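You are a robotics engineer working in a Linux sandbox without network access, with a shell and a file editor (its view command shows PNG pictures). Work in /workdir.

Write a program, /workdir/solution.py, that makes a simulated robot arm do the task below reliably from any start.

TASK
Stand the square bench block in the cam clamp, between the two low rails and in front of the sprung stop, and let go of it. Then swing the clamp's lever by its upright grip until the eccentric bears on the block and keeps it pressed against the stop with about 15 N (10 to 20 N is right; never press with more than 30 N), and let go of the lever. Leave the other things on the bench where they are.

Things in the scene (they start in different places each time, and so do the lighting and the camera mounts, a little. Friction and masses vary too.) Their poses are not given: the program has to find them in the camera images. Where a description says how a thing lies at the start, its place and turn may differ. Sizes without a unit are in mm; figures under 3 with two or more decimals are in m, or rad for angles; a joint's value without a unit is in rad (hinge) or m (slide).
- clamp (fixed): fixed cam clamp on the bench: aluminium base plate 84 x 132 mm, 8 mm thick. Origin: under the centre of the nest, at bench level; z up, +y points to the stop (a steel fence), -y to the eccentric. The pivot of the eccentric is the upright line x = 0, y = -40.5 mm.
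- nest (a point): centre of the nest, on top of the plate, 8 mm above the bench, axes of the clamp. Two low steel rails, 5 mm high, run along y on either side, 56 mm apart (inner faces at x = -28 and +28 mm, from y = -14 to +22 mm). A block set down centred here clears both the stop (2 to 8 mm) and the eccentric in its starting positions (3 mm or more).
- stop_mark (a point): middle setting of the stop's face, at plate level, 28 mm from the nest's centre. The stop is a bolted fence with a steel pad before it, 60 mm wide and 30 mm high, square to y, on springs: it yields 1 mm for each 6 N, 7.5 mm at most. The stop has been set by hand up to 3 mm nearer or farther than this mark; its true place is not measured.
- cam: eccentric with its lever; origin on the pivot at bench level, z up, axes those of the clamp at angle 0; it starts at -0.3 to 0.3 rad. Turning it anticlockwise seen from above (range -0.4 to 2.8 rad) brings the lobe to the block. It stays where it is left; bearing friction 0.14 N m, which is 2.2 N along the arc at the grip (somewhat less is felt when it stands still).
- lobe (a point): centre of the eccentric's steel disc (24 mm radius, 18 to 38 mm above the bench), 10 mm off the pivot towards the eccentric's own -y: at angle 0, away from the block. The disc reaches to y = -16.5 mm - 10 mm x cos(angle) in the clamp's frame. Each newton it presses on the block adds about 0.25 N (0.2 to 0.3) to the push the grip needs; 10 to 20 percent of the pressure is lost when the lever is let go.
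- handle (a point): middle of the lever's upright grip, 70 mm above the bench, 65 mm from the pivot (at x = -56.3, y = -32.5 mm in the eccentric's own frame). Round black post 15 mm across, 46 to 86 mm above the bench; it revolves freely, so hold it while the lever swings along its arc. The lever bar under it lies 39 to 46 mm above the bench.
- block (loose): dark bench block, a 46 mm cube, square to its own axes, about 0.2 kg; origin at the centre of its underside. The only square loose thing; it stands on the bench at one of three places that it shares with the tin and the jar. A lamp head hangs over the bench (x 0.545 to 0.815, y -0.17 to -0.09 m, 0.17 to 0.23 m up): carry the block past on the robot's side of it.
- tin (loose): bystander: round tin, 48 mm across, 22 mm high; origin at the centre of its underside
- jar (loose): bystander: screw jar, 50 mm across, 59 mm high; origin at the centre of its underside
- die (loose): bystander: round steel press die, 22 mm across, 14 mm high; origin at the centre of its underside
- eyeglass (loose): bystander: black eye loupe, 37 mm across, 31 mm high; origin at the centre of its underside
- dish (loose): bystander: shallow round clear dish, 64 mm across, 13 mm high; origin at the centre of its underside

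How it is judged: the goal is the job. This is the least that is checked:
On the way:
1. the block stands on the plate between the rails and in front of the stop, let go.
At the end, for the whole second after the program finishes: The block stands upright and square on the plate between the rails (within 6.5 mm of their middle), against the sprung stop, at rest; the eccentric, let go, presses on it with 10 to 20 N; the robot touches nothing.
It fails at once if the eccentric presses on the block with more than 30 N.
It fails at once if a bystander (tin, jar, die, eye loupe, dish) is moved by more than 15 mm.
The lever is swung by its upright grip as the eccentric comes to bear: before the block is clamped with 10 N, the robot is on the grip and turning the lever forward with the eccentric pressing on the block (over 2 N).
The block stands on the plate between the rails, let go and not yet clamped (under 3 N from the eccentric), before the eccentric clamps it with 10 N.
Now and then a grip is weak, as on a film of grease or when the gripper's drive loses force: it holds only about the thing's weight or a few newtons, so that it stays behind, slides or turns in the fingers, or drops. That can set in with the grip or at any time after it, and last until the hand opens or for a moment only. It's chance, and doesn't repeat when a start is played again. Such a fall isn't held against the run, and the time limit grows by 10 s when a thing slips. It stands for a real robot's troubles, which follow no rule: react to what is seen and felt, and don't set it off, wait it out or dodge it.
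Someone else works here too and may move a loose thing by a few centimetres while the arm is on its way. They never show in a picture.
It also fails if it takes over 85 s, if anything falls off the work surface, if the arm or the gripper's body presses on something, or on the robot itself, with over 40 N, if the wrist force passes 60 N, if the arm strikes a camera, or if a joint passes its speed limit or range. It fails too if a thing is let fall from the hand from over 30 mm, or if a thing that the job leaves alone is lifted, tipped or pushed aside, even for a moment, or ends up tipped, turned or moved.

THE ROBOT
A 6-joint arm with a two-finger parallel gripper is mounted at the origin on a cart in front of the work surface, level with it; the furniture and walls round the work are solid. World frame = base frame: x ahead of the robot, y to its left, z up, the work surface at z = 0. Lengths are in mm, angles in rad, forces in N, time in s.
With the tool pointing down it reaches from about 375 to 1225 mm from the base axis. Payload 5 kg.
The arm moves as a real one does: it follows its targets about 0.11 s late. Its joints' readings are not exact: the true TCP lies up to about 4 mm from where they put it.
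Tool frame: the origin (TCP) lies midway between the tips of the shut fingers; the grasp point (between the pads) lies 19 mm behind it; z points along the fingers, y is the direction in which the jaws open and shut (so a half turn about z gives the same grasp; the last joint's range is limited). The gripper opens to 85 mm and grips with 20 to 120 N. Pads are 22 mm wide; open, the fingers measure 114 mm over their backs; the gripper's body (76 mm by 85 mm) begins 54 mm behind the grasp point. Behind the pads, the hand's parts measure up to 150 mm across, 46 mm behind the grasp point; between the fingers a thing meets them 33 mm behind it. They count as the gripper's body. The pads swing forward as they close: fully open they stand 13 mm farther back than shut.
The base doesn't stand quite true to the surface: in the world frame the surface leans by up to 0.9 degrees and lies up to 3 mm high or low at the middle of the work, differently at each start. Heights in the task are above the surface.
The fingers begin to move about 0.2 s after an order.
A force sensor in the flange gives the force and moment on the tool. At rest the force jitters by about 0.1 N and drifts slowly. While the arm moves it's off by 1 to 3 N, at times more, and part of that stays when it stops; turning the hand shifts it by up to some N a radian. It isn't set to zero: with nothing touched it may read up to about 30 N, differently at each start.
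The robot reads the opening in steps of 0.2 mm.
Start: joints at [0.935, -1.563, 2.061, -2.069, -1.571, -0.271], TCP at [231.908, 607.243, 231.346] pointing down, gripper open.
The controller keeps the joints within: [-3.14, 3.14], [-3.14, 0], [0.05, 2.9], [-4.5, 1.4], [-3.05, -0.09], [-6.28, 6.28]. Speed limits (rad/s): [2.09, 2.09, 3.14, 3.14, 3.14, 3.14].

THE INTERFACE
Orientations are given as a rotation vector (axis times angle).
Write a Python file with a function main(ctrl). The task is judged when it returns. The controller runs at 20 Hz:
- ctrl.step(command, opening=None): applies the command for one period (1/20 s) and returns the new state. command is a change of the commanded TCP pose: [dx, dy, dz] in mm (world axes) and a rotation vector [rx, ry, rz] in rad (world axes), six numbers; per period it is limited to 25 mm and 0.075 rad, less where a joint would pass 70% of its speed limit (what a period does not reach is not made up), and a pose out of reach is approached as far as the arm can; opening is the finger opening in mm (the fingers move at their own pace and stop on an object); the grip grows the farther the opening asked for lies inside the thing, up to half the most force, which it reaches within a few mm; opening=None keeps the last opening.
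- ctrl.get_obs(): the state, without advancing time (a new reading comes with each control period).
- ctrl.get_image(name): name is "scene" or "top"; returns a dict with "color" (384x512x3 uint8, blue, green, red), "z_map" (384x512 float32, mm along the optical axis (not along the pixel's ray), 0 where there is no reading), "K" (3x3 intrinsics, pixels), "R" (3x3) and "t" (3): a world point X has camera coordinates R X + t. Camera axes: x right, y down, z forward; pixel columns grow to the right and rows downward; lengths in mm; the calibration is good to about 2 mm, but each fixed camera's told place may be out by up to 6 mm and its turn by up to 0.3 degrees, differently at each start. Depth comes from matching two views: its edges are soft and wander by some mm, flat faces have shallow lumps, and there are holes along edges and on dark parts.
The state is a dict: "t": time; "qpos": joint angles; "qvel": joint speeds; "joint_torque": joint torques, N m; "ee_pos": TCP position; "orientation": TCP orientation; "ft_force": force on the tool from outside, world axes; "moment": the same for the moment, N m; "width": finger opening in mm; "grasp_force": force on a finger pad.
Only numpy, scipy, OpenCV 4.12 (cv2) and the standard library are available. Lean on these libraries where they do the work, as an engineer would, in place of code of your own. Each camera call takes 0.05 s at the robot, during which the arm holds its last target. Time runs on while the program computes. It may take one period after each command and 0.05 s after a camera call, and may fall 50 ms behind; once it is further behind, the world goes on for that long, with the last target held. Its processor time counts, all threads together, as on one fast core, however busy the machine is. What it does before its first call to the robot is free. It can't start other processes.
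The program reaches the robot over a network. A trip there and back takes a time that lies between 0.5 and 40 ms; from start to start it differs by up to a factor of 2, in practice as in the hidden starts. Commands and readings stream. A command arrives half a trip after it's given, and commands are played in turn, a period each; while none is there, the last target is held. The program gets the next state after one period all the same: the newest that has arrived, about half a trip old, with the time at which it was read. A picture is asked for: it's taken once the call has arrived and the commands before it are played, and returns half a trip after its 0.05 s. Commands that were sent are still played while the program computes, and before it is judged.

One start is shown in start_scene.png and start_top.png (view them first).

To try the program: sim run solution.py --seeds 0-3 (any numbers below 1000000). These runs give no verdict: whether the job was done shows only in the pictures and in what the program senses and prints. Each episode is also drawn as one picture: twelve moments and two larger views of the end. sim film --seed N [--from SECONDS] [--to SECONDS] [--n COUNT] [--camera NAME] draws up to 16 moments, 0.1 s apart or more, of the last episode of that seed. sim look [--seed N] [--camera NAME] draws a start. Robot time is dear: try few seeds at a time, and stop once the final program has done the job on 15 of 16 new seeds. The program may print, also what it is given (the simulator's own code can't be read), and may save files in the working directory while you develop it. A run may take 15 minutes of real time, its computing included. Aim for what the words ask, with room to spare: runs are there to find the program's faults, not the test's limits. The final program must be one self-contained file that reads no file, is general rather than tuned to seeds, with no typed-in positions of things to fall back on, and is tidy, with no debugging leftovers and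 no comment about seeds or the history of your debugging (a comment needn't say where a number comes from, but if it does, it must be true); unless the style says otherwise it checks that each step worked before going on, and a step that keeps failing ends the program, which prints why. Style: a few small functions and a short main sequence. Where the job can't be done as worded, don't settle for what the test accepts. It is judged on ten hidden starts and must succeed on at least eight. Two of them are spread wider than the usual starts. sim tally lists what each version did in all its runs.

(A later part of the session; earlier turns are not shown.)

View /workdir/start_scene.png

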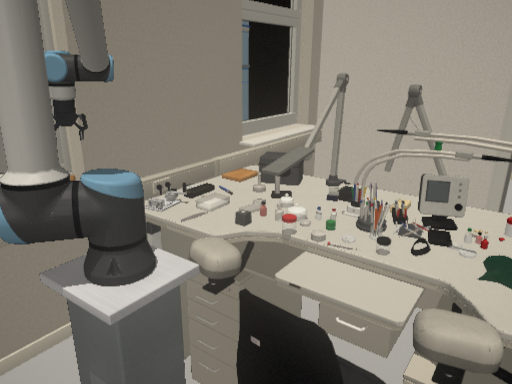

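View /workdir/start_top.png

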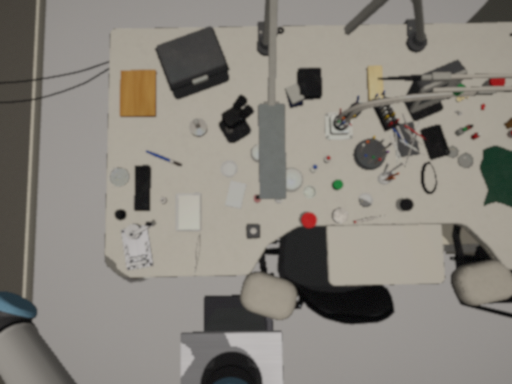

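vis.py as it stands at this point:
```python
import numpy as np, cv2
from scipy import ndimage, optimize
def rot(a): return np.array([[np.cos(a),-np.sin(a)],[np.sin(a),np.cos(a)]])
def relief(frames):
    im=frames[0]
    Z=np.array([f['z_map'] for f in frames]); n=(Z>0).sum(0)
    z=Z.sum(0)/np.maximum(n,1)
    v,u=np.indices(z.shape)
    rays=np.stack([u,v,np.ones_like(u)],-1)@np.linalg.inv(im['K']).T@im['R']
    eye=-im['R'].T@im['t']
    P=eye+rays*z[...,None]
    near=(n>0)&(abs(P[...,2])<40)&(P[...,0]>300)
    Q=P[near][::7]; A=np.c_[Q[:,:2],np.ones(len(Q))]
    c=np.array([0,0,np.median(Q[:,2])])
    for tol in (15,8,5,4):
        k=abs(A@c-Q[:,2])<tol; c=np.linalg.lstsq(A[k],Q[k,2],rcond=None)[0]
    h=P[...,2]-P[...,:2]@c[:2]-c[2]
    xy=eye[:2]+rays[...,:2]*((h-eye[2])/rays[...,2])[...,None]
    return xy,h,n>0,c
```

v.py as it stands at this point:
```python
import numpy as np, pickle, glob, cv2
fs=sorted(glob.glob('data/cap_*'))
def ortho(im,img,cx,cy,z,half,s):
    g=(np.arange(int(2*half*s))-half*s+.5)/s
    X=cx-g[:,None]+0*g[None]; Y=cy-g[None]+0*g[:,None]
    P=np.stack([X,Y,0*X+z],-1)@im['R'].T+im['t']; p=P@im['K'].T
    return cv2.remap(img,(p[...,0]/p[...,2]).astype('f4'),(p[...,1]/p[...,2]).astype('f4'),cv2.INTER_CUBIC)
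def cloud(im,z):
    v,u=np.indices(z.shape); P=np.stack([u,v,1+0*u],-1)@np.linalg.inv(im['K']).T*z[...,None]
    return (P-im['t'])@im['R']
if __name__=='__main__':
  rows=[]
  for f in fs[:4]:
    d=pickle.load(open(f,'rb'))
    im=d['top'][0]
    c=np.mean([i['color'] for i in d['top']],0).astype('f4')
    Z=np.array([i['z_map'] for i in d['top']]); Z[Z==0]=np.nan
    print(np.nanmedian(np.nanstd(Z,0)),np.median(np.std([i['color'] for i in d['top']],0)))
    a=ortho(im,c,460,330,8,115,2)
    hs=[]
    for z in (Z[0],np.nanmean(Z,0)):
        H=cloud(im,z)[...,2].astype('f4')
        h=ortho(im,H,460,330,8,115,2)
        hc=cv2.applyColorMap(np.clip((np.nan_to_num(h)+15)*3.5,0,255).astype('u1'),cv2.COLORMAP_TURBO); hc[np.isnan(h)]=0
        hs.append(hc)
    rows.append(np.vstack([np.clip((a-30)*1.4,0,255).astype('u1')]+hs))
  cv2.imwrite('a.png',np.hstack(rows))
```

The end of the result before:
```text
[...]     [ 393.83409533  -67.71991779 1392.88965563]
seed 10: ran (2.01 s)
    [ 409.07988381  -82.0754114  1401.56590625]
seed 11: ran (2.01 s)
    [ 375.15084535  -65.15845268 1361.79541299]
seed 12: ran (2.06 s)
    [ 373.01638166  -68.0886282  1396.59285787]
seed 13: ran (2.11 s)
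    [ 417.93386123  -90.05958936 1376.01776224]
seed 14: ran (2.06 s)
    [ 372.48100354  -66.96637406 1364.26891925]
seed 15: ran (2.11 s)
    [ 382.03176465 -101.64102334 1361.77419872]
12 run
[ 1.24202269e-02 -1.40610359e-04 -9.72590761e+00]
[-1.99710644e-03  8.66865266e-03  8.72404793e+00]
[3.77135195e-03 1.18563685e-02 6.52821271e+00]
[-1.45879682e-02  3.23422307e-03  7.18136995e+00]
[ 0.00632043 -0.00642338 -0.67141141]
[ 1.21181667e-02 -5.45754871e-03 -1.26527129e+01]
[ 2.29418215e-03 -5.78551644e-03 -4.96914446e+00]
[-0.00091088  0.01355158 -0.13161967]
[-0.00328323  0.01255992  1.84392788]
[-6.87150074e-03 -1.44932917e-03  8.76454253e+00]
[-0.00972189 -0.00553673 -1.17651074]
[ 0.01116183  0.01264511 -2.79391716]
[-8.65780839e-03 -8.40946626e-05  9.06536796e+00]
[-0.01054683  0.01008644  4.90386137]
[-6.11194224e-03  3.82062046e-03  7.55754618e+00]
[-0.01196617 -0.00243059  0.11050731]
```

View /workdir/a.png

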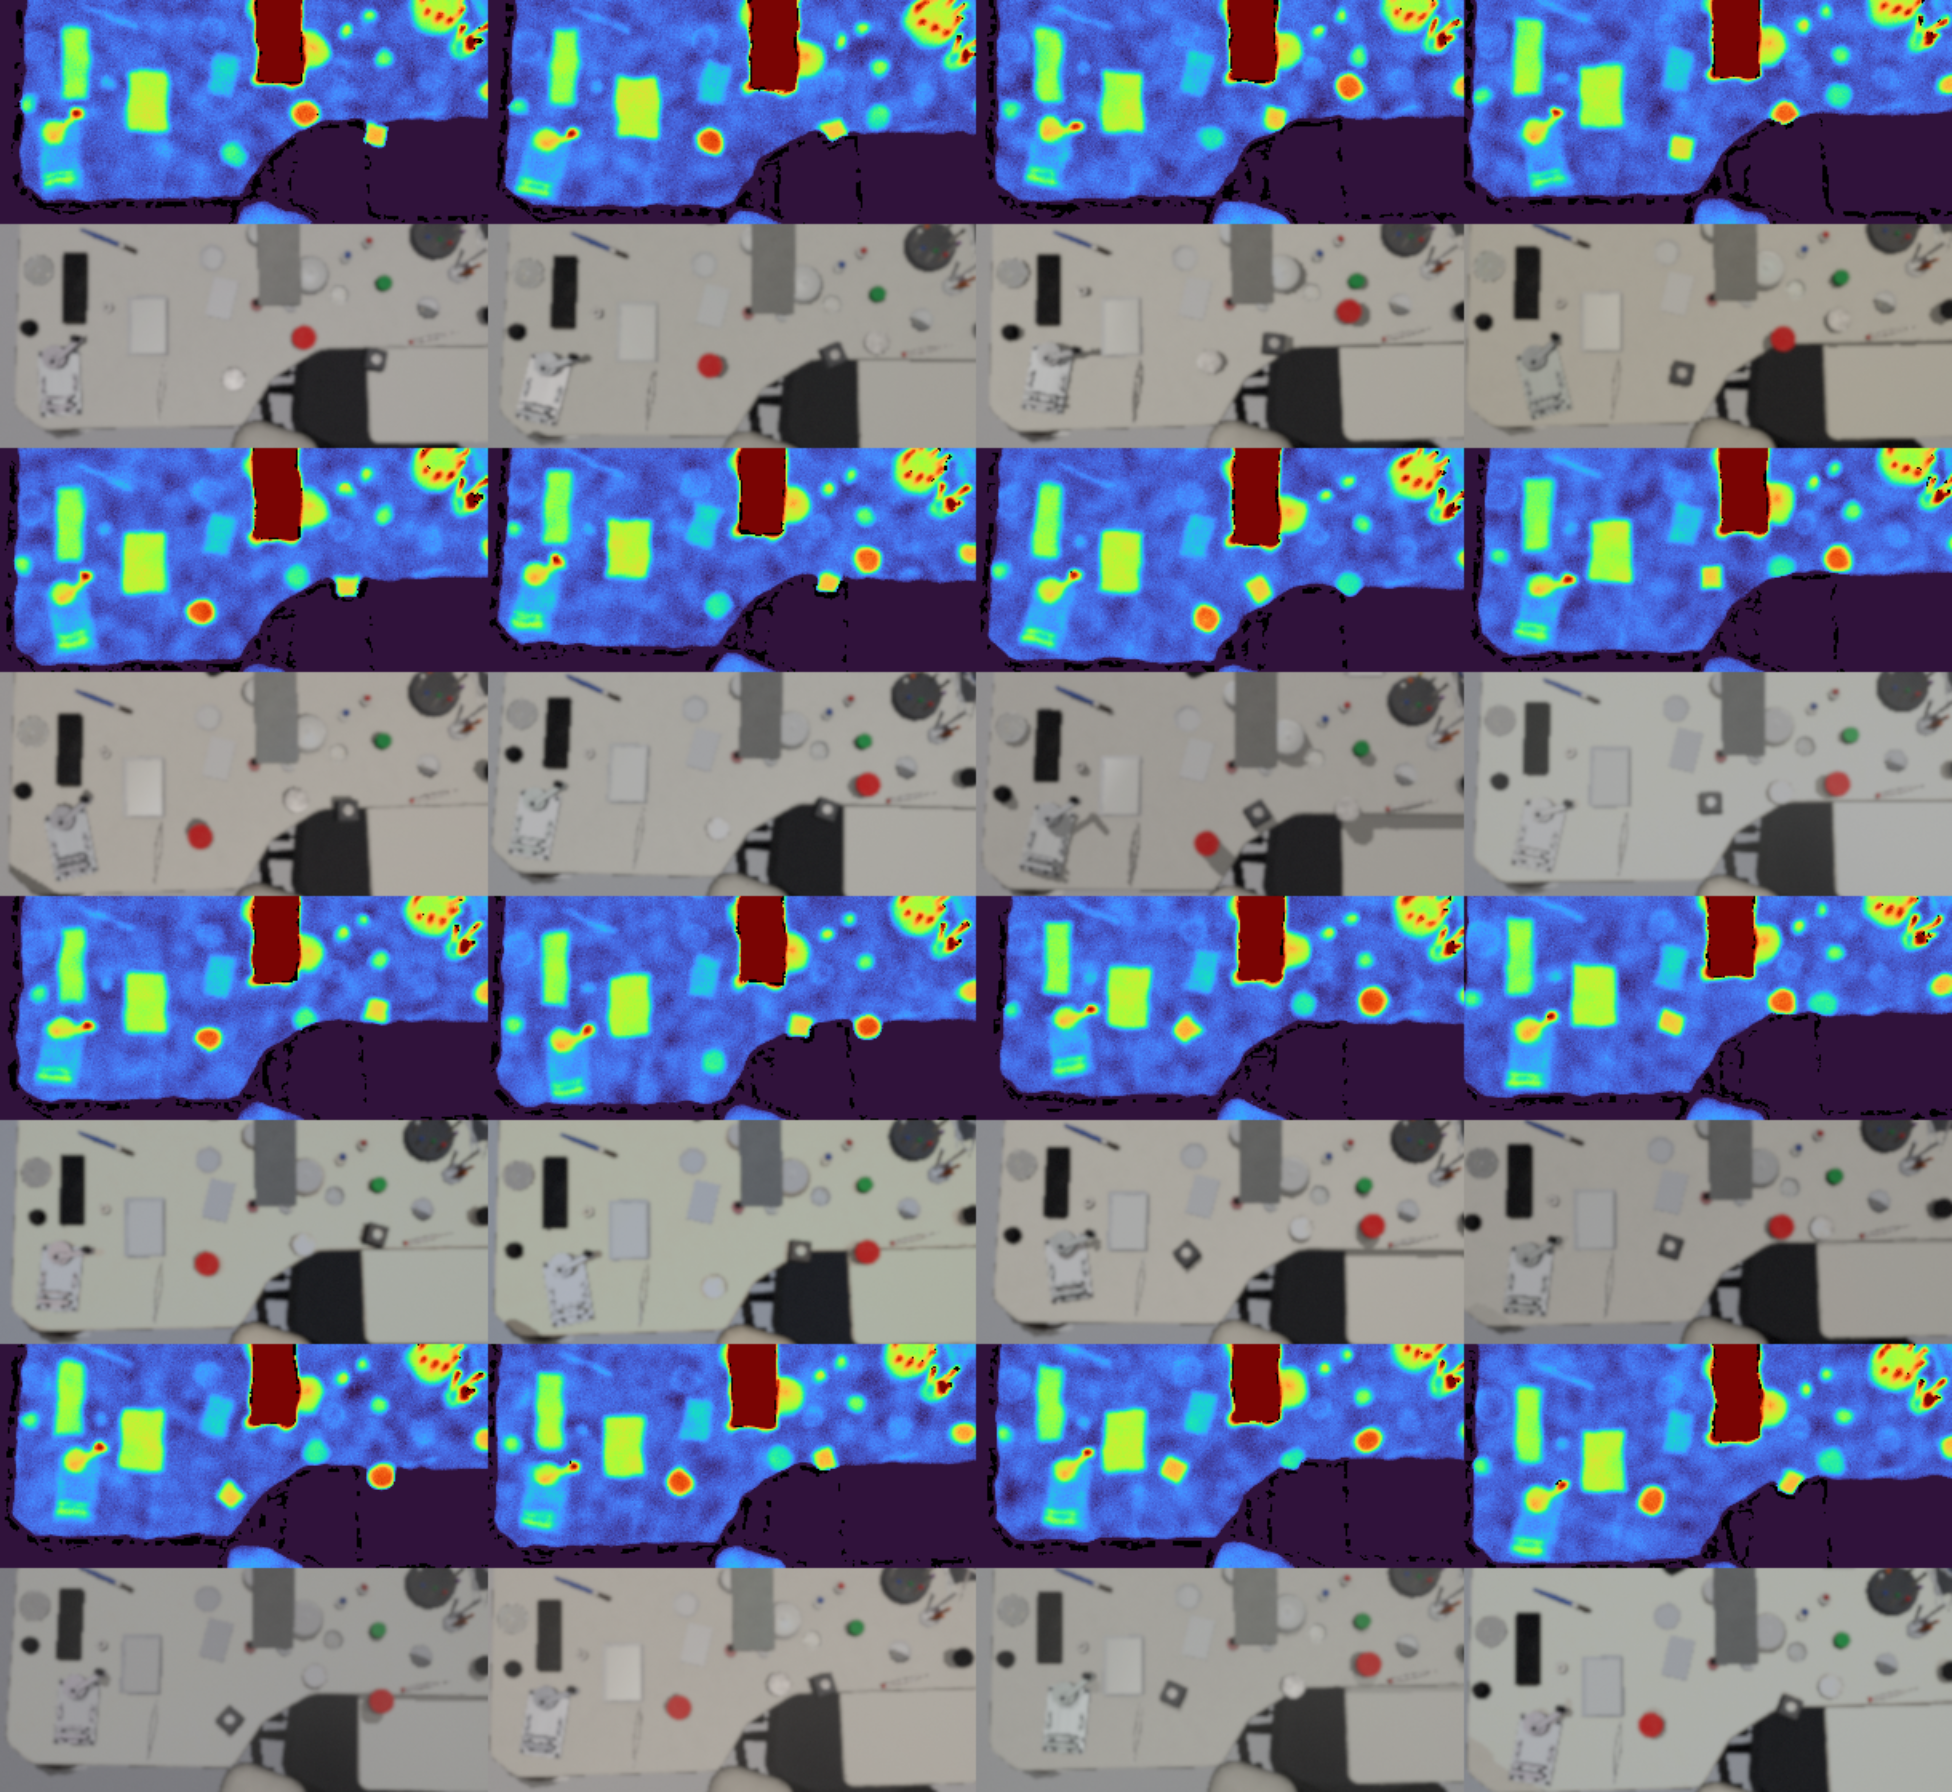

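```bash
cd /workdir; cat >> vis.py <<'E'

from scipy.special import expit
def clamp_model(p,cam,f=(30,30,40,52,30,60,-66,66,0),soft=2.0):
    x,y=p[...,0],p[...,1]
    def box(x,y,x0,x1,y0,y1): return np.minimum(np.minimum(x-x0,x1-x),np.minimum(y-y0,y1-y))
    q=(p-[0,-40.5])@rot(cam)
    b=q@rot(np.radians(210))
    h=np.zeros_like(x)
    for d,top in ((box(x,y,-42,42,f[6],f[7]),8),(box(x,y,-30,30,28+f[8],f[3]),f[0]),
                  (24-np.hypot(q[...,0],q[...,1]+10),38),(box(b[...,0],b[...,1],-10,70,-6,6),46),
                  (7.5-np.hypot(b[...,0]-65,b[...,1]),f[5]+20)):
        h+=(top-h)*expit(d/soft)
    return h
E
cat > v3.py <<'E'
from vis import *
import pickle,glob,time
from scipy.interpolate import griddata
from v import ortho
S=[];C=[];T=[]
for f in sorted(glob.glob('data/cap_*')):
    d=pickle.load(open(f,'rb')); xy,h,ok,c=relief(d['top']); im=d['top'][0]
    k=ok&(h>-15)&(np.linalg.norm(xy-[430,320],axis=-1)<120)
    P,H=xy[k],h[k]
    best=None
    for y0 in (300,330):
      for a in (1.35,1.8):
        r=optimize.least_squares(lambda v:clamp_model((P-v[:2])@rot(v[2]),v[3],soft=3)-H,[430,y0,a,0],loss='soft_l1',f_scale=4,x_scale=[1,1,.02,.02])
        if best is None or r.cost<best.cost: best=r
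    v=best.x; print(v.round(2),best.cost/len(H))
    g=np.arange(-110,110,.5); G=np.stack(np.meshgrid(g,g[::-1]),-1)
    S.append(griddata((P-v[:2])@rot(v[2]),H,G))
    W=G@rot(v[2]).T+v[:2]; p=(np.dstack([W,0*g[None]+0*g[:,None]+8])@im['R'].T+im['t'])@im['K'].T
    C.append(cv2.remap(im['color'],(p[...,0]/p[...,2]).astype('f4'),(p[...,1]/p[...,2]).astype('f4'),cv2.INTER_CUBIC))
M=np.nanmean(S,0)
print(np.c_[g[::-1],M[:,210:230].mean(1),M[:,170:190].mean(1)][60:400:4].round(1))
hc=cv2.applyColorMap(np.clip((np.nan_to_num(M)+10)*3,0,255).astype('u1'),cv2.COLORMAP_TURBO)
cv2.imwrite('a.png',np.vstack([np.hstack([hc,np.mean(C,0).astype('u1')]+C[:2]),np.hstack(C[2:6]),np.hstack(C[6:10])]))
E
python3 v3.py 2>&1
```

View /workdir/a.png

```text
/workdir/v3.py:20: RuntimeWarning: Mean of empty slice
  M=np.nanmean(S,0)
[4.2042e+02 3.0478e+02 1.6900e+00 1.5000e-01] 6.520725615060682
[4.1941e+02 3.2277e+02 1.3700e+00 6.0000e-02] 6.201654992501634
[ 4.3423e+02  2.8711e+02  1.3700e+00 -7.0000e-02] 6.877132663170119
[4.1101e+02 2.5669e+02 1.8000e+00 9.0000e-02] 6.568397969259115
[ 4.1898e+02  2.8394e+02  1.8100e+00 -1.0000e-02] 7.323860552133981
[4.2166e+02 3.2266e+02 1.4900e+00 2.2000e-01] 6.340721687827361
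[413.84 272.17   1.33   0.43] 6.56114413799408
[ 4.1542e+02  2.7838e+02  1.4000e+00 -2.0000e-02] 6.419589604630199
[ 4.3123e+02  3.0529e+02  1.5000e+00 -2.4000e-01] 5.269335978457924
[ 4.1074e+02  2.5575e+02  1.6900e+00 -1.6000e-01] 6.8817264844127966
[ 4.4258e+02  2.5116e+02  1.7100e+00 -1.1000e-01] 5.384124711594037
[4.1371e+02 2.6137e+02 1.5000e+00 2.4000e-01] 5.91595664567984
[4.3346e+02 2.6136e+02 1.5100e+00 2.5000e-01] 4.997970573596518
[4.3266e+02 2.9691e+02 1.3900e+00 5.0000e-02] 6.047473619278431
[4.2939e+02 2.5120e+02 1.4600e+00 4.0000e-01] 4.490086662169307
[4.0692e+02 2.6838e+02 1.3500e+00 3.2000e-01] 6.059800879119578
[[ 79.5  -0.6  -1. ]
 [ 77.5  -1.4   0.1]
 [ 75.5  -1.1  -0.5]
 [ 73.5  -0.6  -0.2]
 [ 71.5   0.1   0.2]
 [ 69.5   1.3   1. ]
 [ 67.5   2.8   2.9]
 [ 65.5   4.6   4.9]
 [ 63.5   6.9   7.1]
 [ 61.5   9.3   9.7]
 [ 59.5  12.1  12.7]
 [ 57.5  15.4  16.1]
 [ 55.5  18.8  19.4]
 [ 53.5  22.2  22.8]
 [ 51.5  25.3  26. ]
 [ 49.5  27.3  28.3]
 [ 47.5  27.7  29.2]
 [ 45.5  26.4  28.6]
 [ 43.5  23.6  27. ]
 [ 41.5  20.7  25.1]
 [ 39.5  19.   23.8]
 [ 37.5  18.9  23.2]
 [ 35.5  20.1  23.4]
 [ 33.5  21.3  23.6]
 [ 31.5  21.4  22.9]
 [ 29.5  20.2  21. ]
 [ 27.5  17.8  18.4]
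 [ 25.5  14.5  15.3]
 [ 23.5  11.7  12.5]
 [ 21.5   9.8  10.5]
 [ 19.5   8.7   9.2]
 [ 17.5   8.    8.5]
 [ 15.5   7.6   8.1]
 [ 13.5   7.5   7.9]
 [ 11.5   7.5   8. ]
 [  9.5   7.5   8.1]
 [  7.5   7.6   8.1]
 [  5.5   7.6   8.1]
 [  3.5   7.6   8.2]
 [  1.5   7.6   8.2]
 [ -0.5   7.6   8.2]
 [ -2.5   7.5   8.3]
 [ -4.5   7.7   8.1]
 [ -6.5   7.5   8.1]
 [ -8.5   7.4   7.9]
 [-10.5   7.7   8.1]
 [-12.5   7.6   8.2]
 [-14.5   7.7   8.1]
 [-16.5   8.    8. ]
 [-18.5   8.6   8.1]
 [-20.5   9.7   8. ]
 [-22.5  11.6   8.2]
 [-24.5  14.5   8.5]
 [-26.5  18.6   9.1]
 [-28.5  23.8   9.9]
 [-30.5  29.3  11.5]
 [-32.5  34.8  13.9]
 [-34.5  39.2  16.8]
 [-36.5  42.4  19.8]
 [-38.5  44.7  23.5]
 [-40.5  45.7  27.3]
 [-42.5  46.1  30.7]
 [-44.5  46.   33.4]
 [-46.5  45.4  35.5]
 [-48.5  44.6  36.9]
 [-50.5  43.2  37.8]
 [-52.5  41.8  38.2]
 [-54.5  40.5  38.4]
 [-56.5  39.3  38.5]
 [-58.5  38.3  37.8]
 [-60.5  37.6  36.6]
 [-62.5  36.8  34.6]
 [-64.5  36.   31.6]
 [-66.5  34.7  27.6]
 [-68.5  32.7  23. ]
 [-70.5  29.9  18.4]
 [-72.5  26.1  14.1]
 [-74.5  21.3  10.5]
 [-76.5  16.2   7.8]
 [-78.5  11.1   6. ]
 [-80.5   7.    4.7]
 [-82.5   3.9   4.1]
 [-84.5   1.6   3.8]
 [-86.5   0.4   3.6]
 [-88.5   0.1   3.3]]
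```

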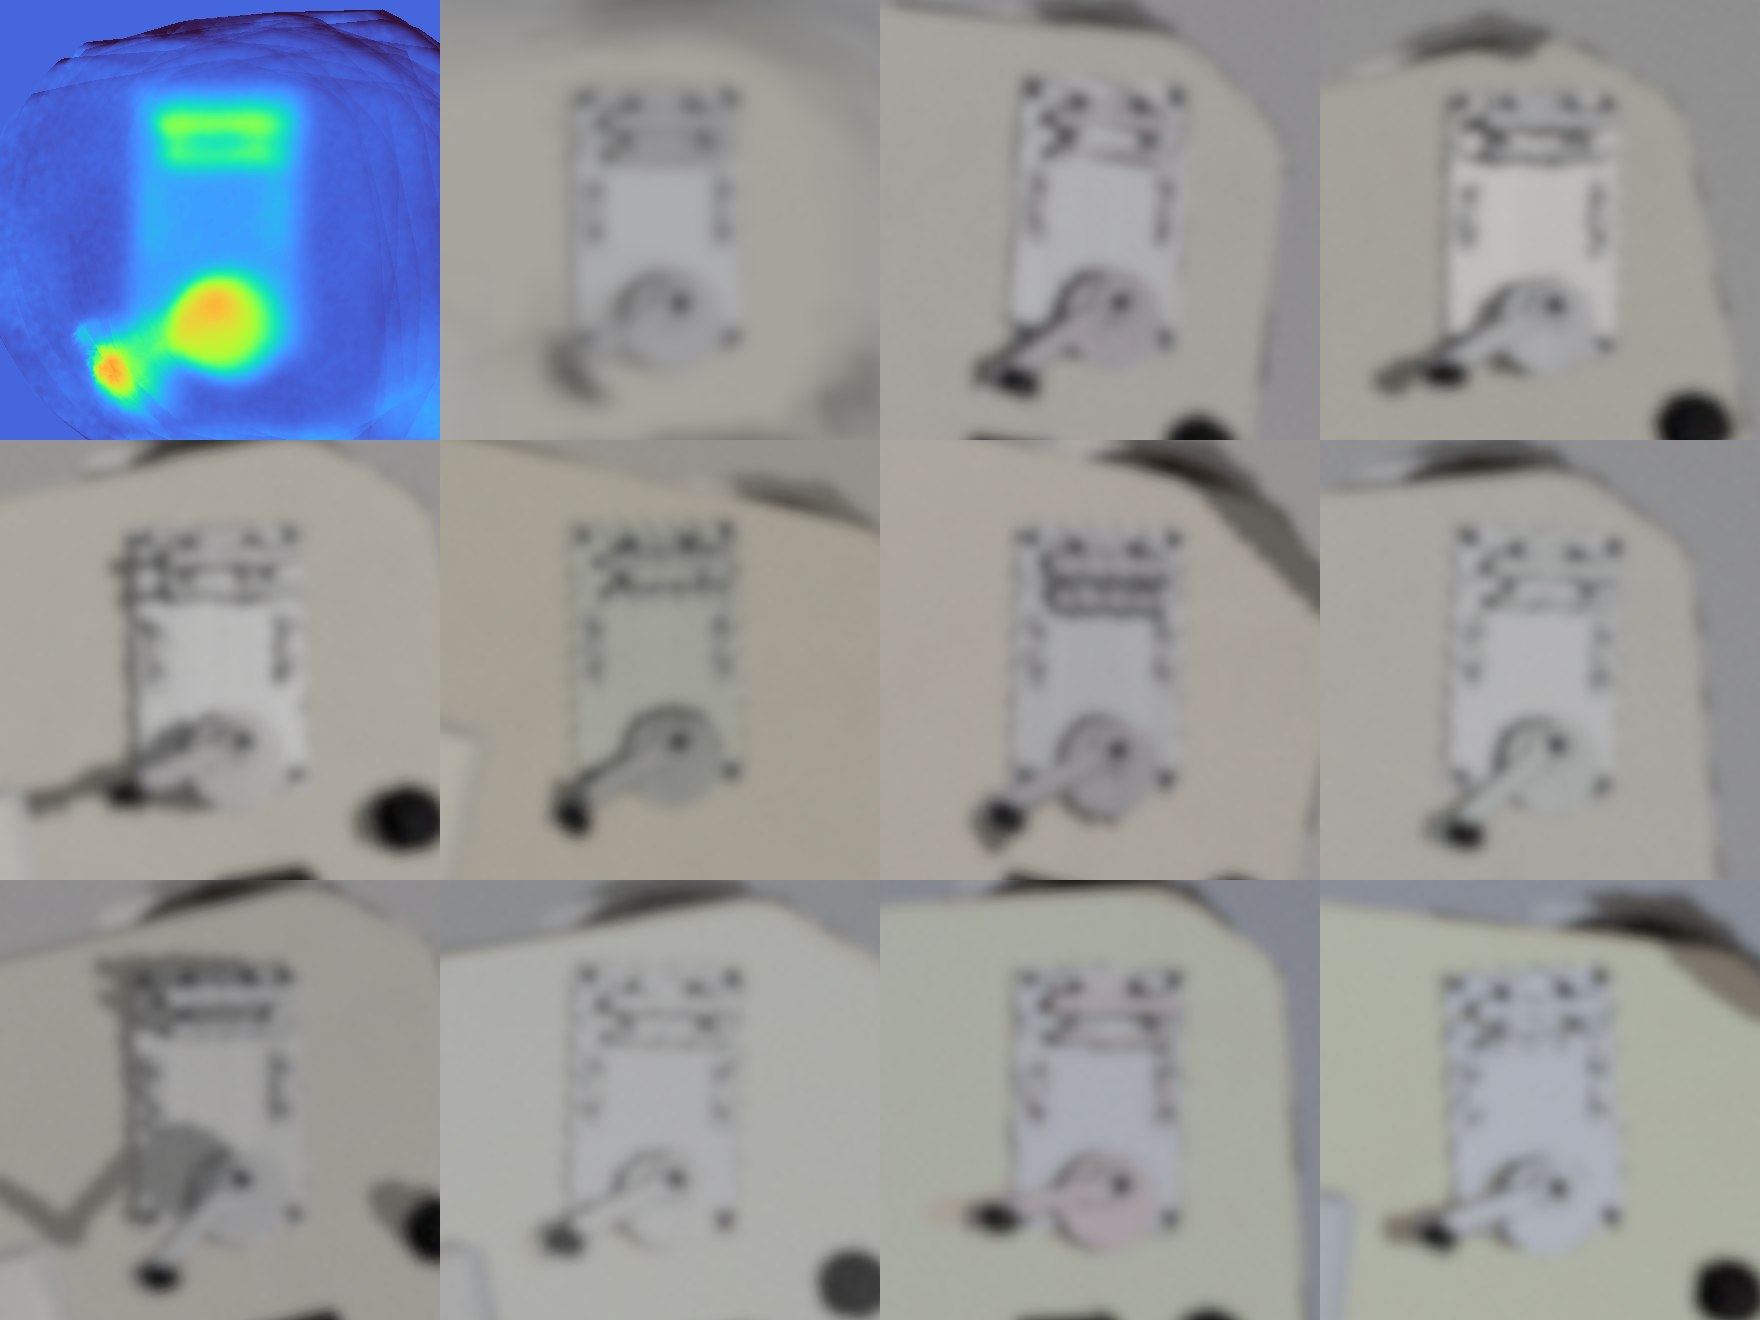

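```bash
cd /workdir; cat > p1.py <<'E'
"""Stand the bench block in the cam clamp and clamp it with about 15 N.

The top camera finds the clamp and the block. Its error is larger than the nest's clearances,
so the shut fingers then feel out the plate, a rail, the stop and the eccentric.
Lengths are in mm, angles in rad, forces in N.
"""
from dataclasses import dataclass

import cv2
import numpy as np
from scipy import ndimage, optimize
from scipy.spatial.transform import Rotation
from scipy.special import expit

cv2.setNumThreads(1)

DT = 0.05
BLOCK = 46.0
PLATE_TOP = 8.0
RAIL_X = 28.0
STOP_Y = 28.0
STOP_RATE = 6.0                     # N per mm
PIVOT = np.array([0.0, -40.5])
DISC_RADIUS = 24.0
THROW = 10.0                        # from the pivot to the centre of the disc
LEVER = 65.0
LEVER_BEARING = np.radians(210)     # of the grip from the pivot, at cam angle 0


class Failure(Exception):
    """A step did not work."""


def unit(angle):
    return np.array([np.cos(angle), np.sin(angle)])


def turn(angle):
    return np.column_stack([unit(angle), unit(angle + np.pi / 2)])


def wrap(angle, period=2 * np.pi):
    return (angle + period / 2) % period - period / 2


# ---------------------------------------------------------------- vision

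class View:
    """Several pictures of the top camera, averaged, with heights taken from the bench's plane."""

    def __init__(self, ctrl, count):
        frames = [ctrl.get_image("top") for _ in range(count)]
        self.K, self.R, self.t = (frames[0][key] for key in "KRt")
        self.gray = frames[-1]["color"].max(axis=2).astype(np.float32)
        depths = np.array([frame["z_map"] for frame in frames])
        readings = (depths > 0).sum(axis=0)
        depth = depths.sum(axis=0) / np.maximum(readings, 1)
        rows, cols = np.indices(depth.shape)
        rays = np.dstack([cols, rows, np.ones_like(rows)]) @ (np.linalg.inv(self.K).T @ self.R)
        eye = -self.R.T @ self.t
        cloud = eye + rays * depth[..., None]
        self.plane = fit_plane(cloud[(abs(cloud[..., 2]) < 40) & (cloud[..., 0] > 300)][::7])
        height = cloud[..., 2] - cloud[..., :2] @ self.plane[:2] - self.plane[2]
        self.valid = readings > 0
        self.height = np.where(self.valid, np.maximum(height, -3), 0).astype(np.float32)
        # The depth's bias is left out: each point is put on its ray at its height over the bench.
        self.xy = eye[:2] + rays[..., :2] * ((self.height - eye[2]) / rays[..., 2])[..., None]
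        self.bench_gray = np.median(self.gray[self.valid & (abs(height) < 3)])

    def sample(self, image, xy, z):
        """The image's values at a 2-D array of world points of one height."""
        pixel = (xy @ self.R[:, :2].T + self.R[:, 2] * z + self.t) @ self.K.T
        pixel = (pixel[..., :2] / pixel[..., 2:]).astype(np.float32)
        return cv2.remap(image, pixel, None, cv2.INTER_LINEAR)

    def points_near(self, xy, radius):
        near = self.valid & (((self.xy - xy) ** 2).sum(axis=2) < radius ** 2)
        return self.xy[near], self.height[near]


def fit_plane(points):
    """Coefficients (a, b, c) of the plane z = a x + b y + c on which most of the points lie."""
    design = np.column_stack([points[:, :2], np.ones(len(points))])
    plane = np.array([0, 0, np.median(points[:, 2])])
    for tolerance in (15, 8, 5, 4):
        inliers = abs(design @ plane - points[:, 2]) < tolerance
        plane = np.linalg.lstsq(design[inliers], points[inliers, 2], rcond=None)[0]
    return plane


def grid(xs, ys):
    return np.dstack(np.meshgrid(xs, ys, indexing="ij")).astype(float)


def inside_box(p, half_width, y0, y1):
    """How far the points lie inside a box that is symmetric about the y axis."""
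    return np.minimum(half_width - abs(p[..., 0]), np.minimum(p[..., 1] - y0, y1 - p[..., 1]))


def inside_circle(p, centre, radius):
    return radius - np.linalg.norm(p - centre, axis=-1)


def clamp_relief(p, cam):
    """The clamp's heights at points of its own frame, blurred as the depth camera shows them."""
    lever = (p - PIVOT) @ turn(cam + LEVER_BEARING - np.pi / 2)
    parts = [(inside_box(p, 42, -65, 67), PLATE_TOP),
             (inside_box(p, 30, STOP_Y - 1, 57), 28),
             (inside_circle(p, PIVOT + THROW * unit(cam - np.pi / 2), DISC_RADIUS), 38),
             (inside_box(lever, 6, 0, LEVER), 46),
             (inside_circle(p, PIVOT, 12), 50),
             (inside_circle(lever, [0, LEVER], 8), 86)]
    height = np.zeros(p.shape[:-1])
    for inside, top in parts:
        height += (top - height) * expit(inside / 2.5)
    return height


def find_clamp(view):
    """The clamp's origin, its yaw and the cam's angle, from a fit of its relief to the heights."""
    bench = grid(np.arange(250, 1000, 5), np.arange(-650, 650, 5))
    heights = np.minimum(view.sample(view.height, bench, 25), 55)
    patch = grid(np.arange(-90, 91, 5), np.arange(-90, 91, 5))
    matches = []
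    for yaw in np.arange(-np.pi, np.pi, np.pi / 15):
        local = patch @ turn(yaw)
        mask = (inside_box(local, 50, -80, 75) > 0).astype(np.float32)
        error = cv2.matchTemplate(heights, clamp_relief(local, 0).astype(np.float32),
                                  cv2.TM_SQDIFF, mask=mask) / mask.sum()
        least, _, (col, row), _ = cv2.minMaxLoc(error)
        matches.append((least, *bench[row + len(patch) // 2, col + len(patch) // 2], yaw))
    _, x, y, yaw = min(matches)
    xy, height = view.points_near([x, y] + turn(yaw) @ [-10, -15], 100)
    fits = [optimize.least_squares(
        lambda v: clamp_relief((xy - v[:2]) @ turn(v[2]), v[3]) + v[4] - height,
        [x, y, yaw, cam, 0], loss="soft_l1", f_scale=4, x_scale=[1, 1, 0.02, 0.02, 1], ftol=1e-4)
        for cam in (-0.2, 0.2)]
    best = min(fits, key=lambda fit: fit.cost)
    if np.median(abs(best.fun)) > 4:
        raise Failure("the clamp is not to be seen")
    return best.x[:2], best.x[2], best.x[3]


def fit_block(view, xy):
    """Fit the block's top, a dark square round a bright disc, near xy: (misfit, centre, yaw)."""
    patch = xy + grid(np.arange(-40, 41, 2), np.arange(-40, 41, 2))
    gray = view.sample(view.gray, patch, BLOCK)
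    radius = np.linalg.norm(patch - xy, axis=2)
    shade = np.median(gray[(radius > 14) & (radius < 21)])
    unlike = np.minimum(abs(gray - shade) / (0.2 * view.bench_gray), 1)
    raised = np.clip(view.sample(view.height, patch, BLOCK) / BLOCK, 0, 1)

    def misfit(v):
        local = (patch - v[:2]) @ turn(v[2])
        square = inside_box(local, BLOCK / 2, -BLOCK / 2, BLOCK / 2)
        top = expit((square - 1) / 1.5) * expit(-inside_circle(local, 0, 11) / 1.5)
        return np.ravel([1 - top - unlike, expit(square / 2.5) - raised])

    yaw = min(np.arange(0, np.pi / 2, 0.2), key=lambda a: (misfit([*xy, a]) ** 2).sum())
    fit = optimize.least_squares(misfit, [*xy, yaw], x_scale=[1, 1, 0.04], ftol=1e-4)
    return np.sqrt(np.mean(fit.fun ** 2)), fit.x[:2], fit.x[2]


def find_block(view):
    """Centre and yaw of the block, as the camera has them."""
    labels, count = ndimage.label(ndimage.binary_opening(abs(view.height - BLOCK) < 11,
                                                         np.ones((5, 5))))
    fits = []
    for label, window in enumerate(ndimage.find_objects(labels), 1):
        blob = labels[window] == label
        dark = np.median(view.gray[window][blob]) < 0.75 * view.bench_gray
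        if dark and 70 < blob.sum() < 400:
            fits.append(fit_block(view, view.xy[window][blob].mean(axis=0)))
    fits.sort(key=lambda fit: fit[0])
    print([round(f[0],3) for f in fits]) #DBG
    if not fits or fits[0][0] > 0.3:
        raise Failure("the block is not to be seen")
    return fits[0][1:]
E
cat > v4.py <<'E'
from p1 import *
import pickle,glob,time
class C:
    def __init__(s,d): s.d=d; s.i=0
    def get_image(s,n): s.i+=1; return s.d[n][s.i%len(s.d[n])]
out=[]
for f in sorted(glob.glob('data/cap_*')):
    d=pickle.load(open(f,'rb')); t0=time.process_time(); V=View(C(d),6); t1=time.process_time()
    c=find_clamp(V); t2=time.process_time(); b,y=find_block(V); t3=time.process_time()
    print(c[0].round(1),round(c[1],2),round(c[2],2),'|',b.round(1),round(y,2),np.round([t1-t0,t2-t1,t3-t2],2))
    G=b+grid(np.arange(-55,55,.25),np.arange(-55,55,.25))@turn(y).T
    im=V.sample(d['top'][0]['color'],G,46); cv2.rectangle(im,(128,128),(312,312),(0,0,255),1); cv2.circle(im,(220,220),2,(0,0,255)); out.append(im)
cv2.imwrite('a.png',np.vstack([np.hstack(out[i:i+4]) for i in range(0,16,4)]))
E
OMP_NUM_THREADS=1 python3 v4.py
```

View /workdir/a.png

```text
[np.float64(0.247), np.float64(0.273)]
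[421.8 304.9] 1.69 0.12 | [ 454.4 -327.5] 1.4 [0.11 0.51 0.08]
[np.float64(0.237), np.float64(0.268), np.float64(0.609)]
[420.3 322.4] 1.37 0.05 | [ 489.8 -257.2] 0.48 [0.07 0.36 0.11]
[np.float64(0.204), np.float64(0.244)]
[435.  288.3] 1.4 -0.13 | [ 490.2 -175.6] 0.01 [0.07 0.44 0.05]
[np.float64(0.148), np.float64(0.283), np.float64(0.335), np.float64(0.479), np.float64(0.631)]
[411.5 257. ] 1.82 0.04 | [421.5 -21.1] 1.38 [0.05 0.32 0.2 ]
[np.float64(0.24), np.float64(0.241)]
[420.2 284.5] 1.81 -0.04 | [ 470.9 -262.3] 0.03 [0.06 0.32 0.05]
[np.float64(0.274), np.float64(0.291)]
[423.4 322.5] 1.49 0.21 | [ 536.8 -553.2] 0.99 [0.04 0.39 0.06]
[np.float64(0.183), np.float64(0.256), np.float64(0.583)]
[414.7 272.7] 1.35 0.36 | [ 467.4 -142.6] 0.56 [0.05 0.36 0.1 ]
[np.float64(0.176), np.float64(0.23)]
[416.3 278.2] 1.41 -0.07 | [474.9 -66.9] 0.02 [0.05 0.35 0.06]
[np.float64(0.237), np.float64(0.267)]
[432.8 305.2] 1.5 -0.27 | [ 503. -335.] 1.38 [0.05 0.35 0.09]
[np.float64(0.222), np.float64(0.256)]
[411.8 256.7] 1.7 -0.15 | [ 478.  -211.4] 1.37 [0.06 0.47 0.08]
[np.float64(0.176), np.float64(0.262)]
[443.8 252.1] 1.74 -0.22 | [471.8  10.8] 0.78 [0.04 0.32 0.06]
[np.float64(0.173), np.float64(0.246)]
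[413.7 262.7] 1.54 0.15 | [475.1 -19.6] 1.23 [0.05 0.32 0.05]
[np.float64(0.166), np.float64(0.26)]
[435.1 261.3] 1.52 0.16 | [422.2 -55.8] 0.86 [0.04 0.49 0.09]
[np.float64(0.238), np.float64(0.265)]
[433.9 296.5] 1.4 0.02 | [ 494.4 -272.6] 0.34 [0.06 0.43 0.06]
[np.float64(0.146), np.float64(0.222)]
[429.6 251.3] 1.49 0.31 | [475.   30.7] 1.13 [0.05 0.34 0.05]
[np.float64(0.237), np.float64(0.269)]
[407.4 268.5] 1.36 0.29 | [ 473.5 -235. ] 1.08 [0.05 0.35 0.06]
```

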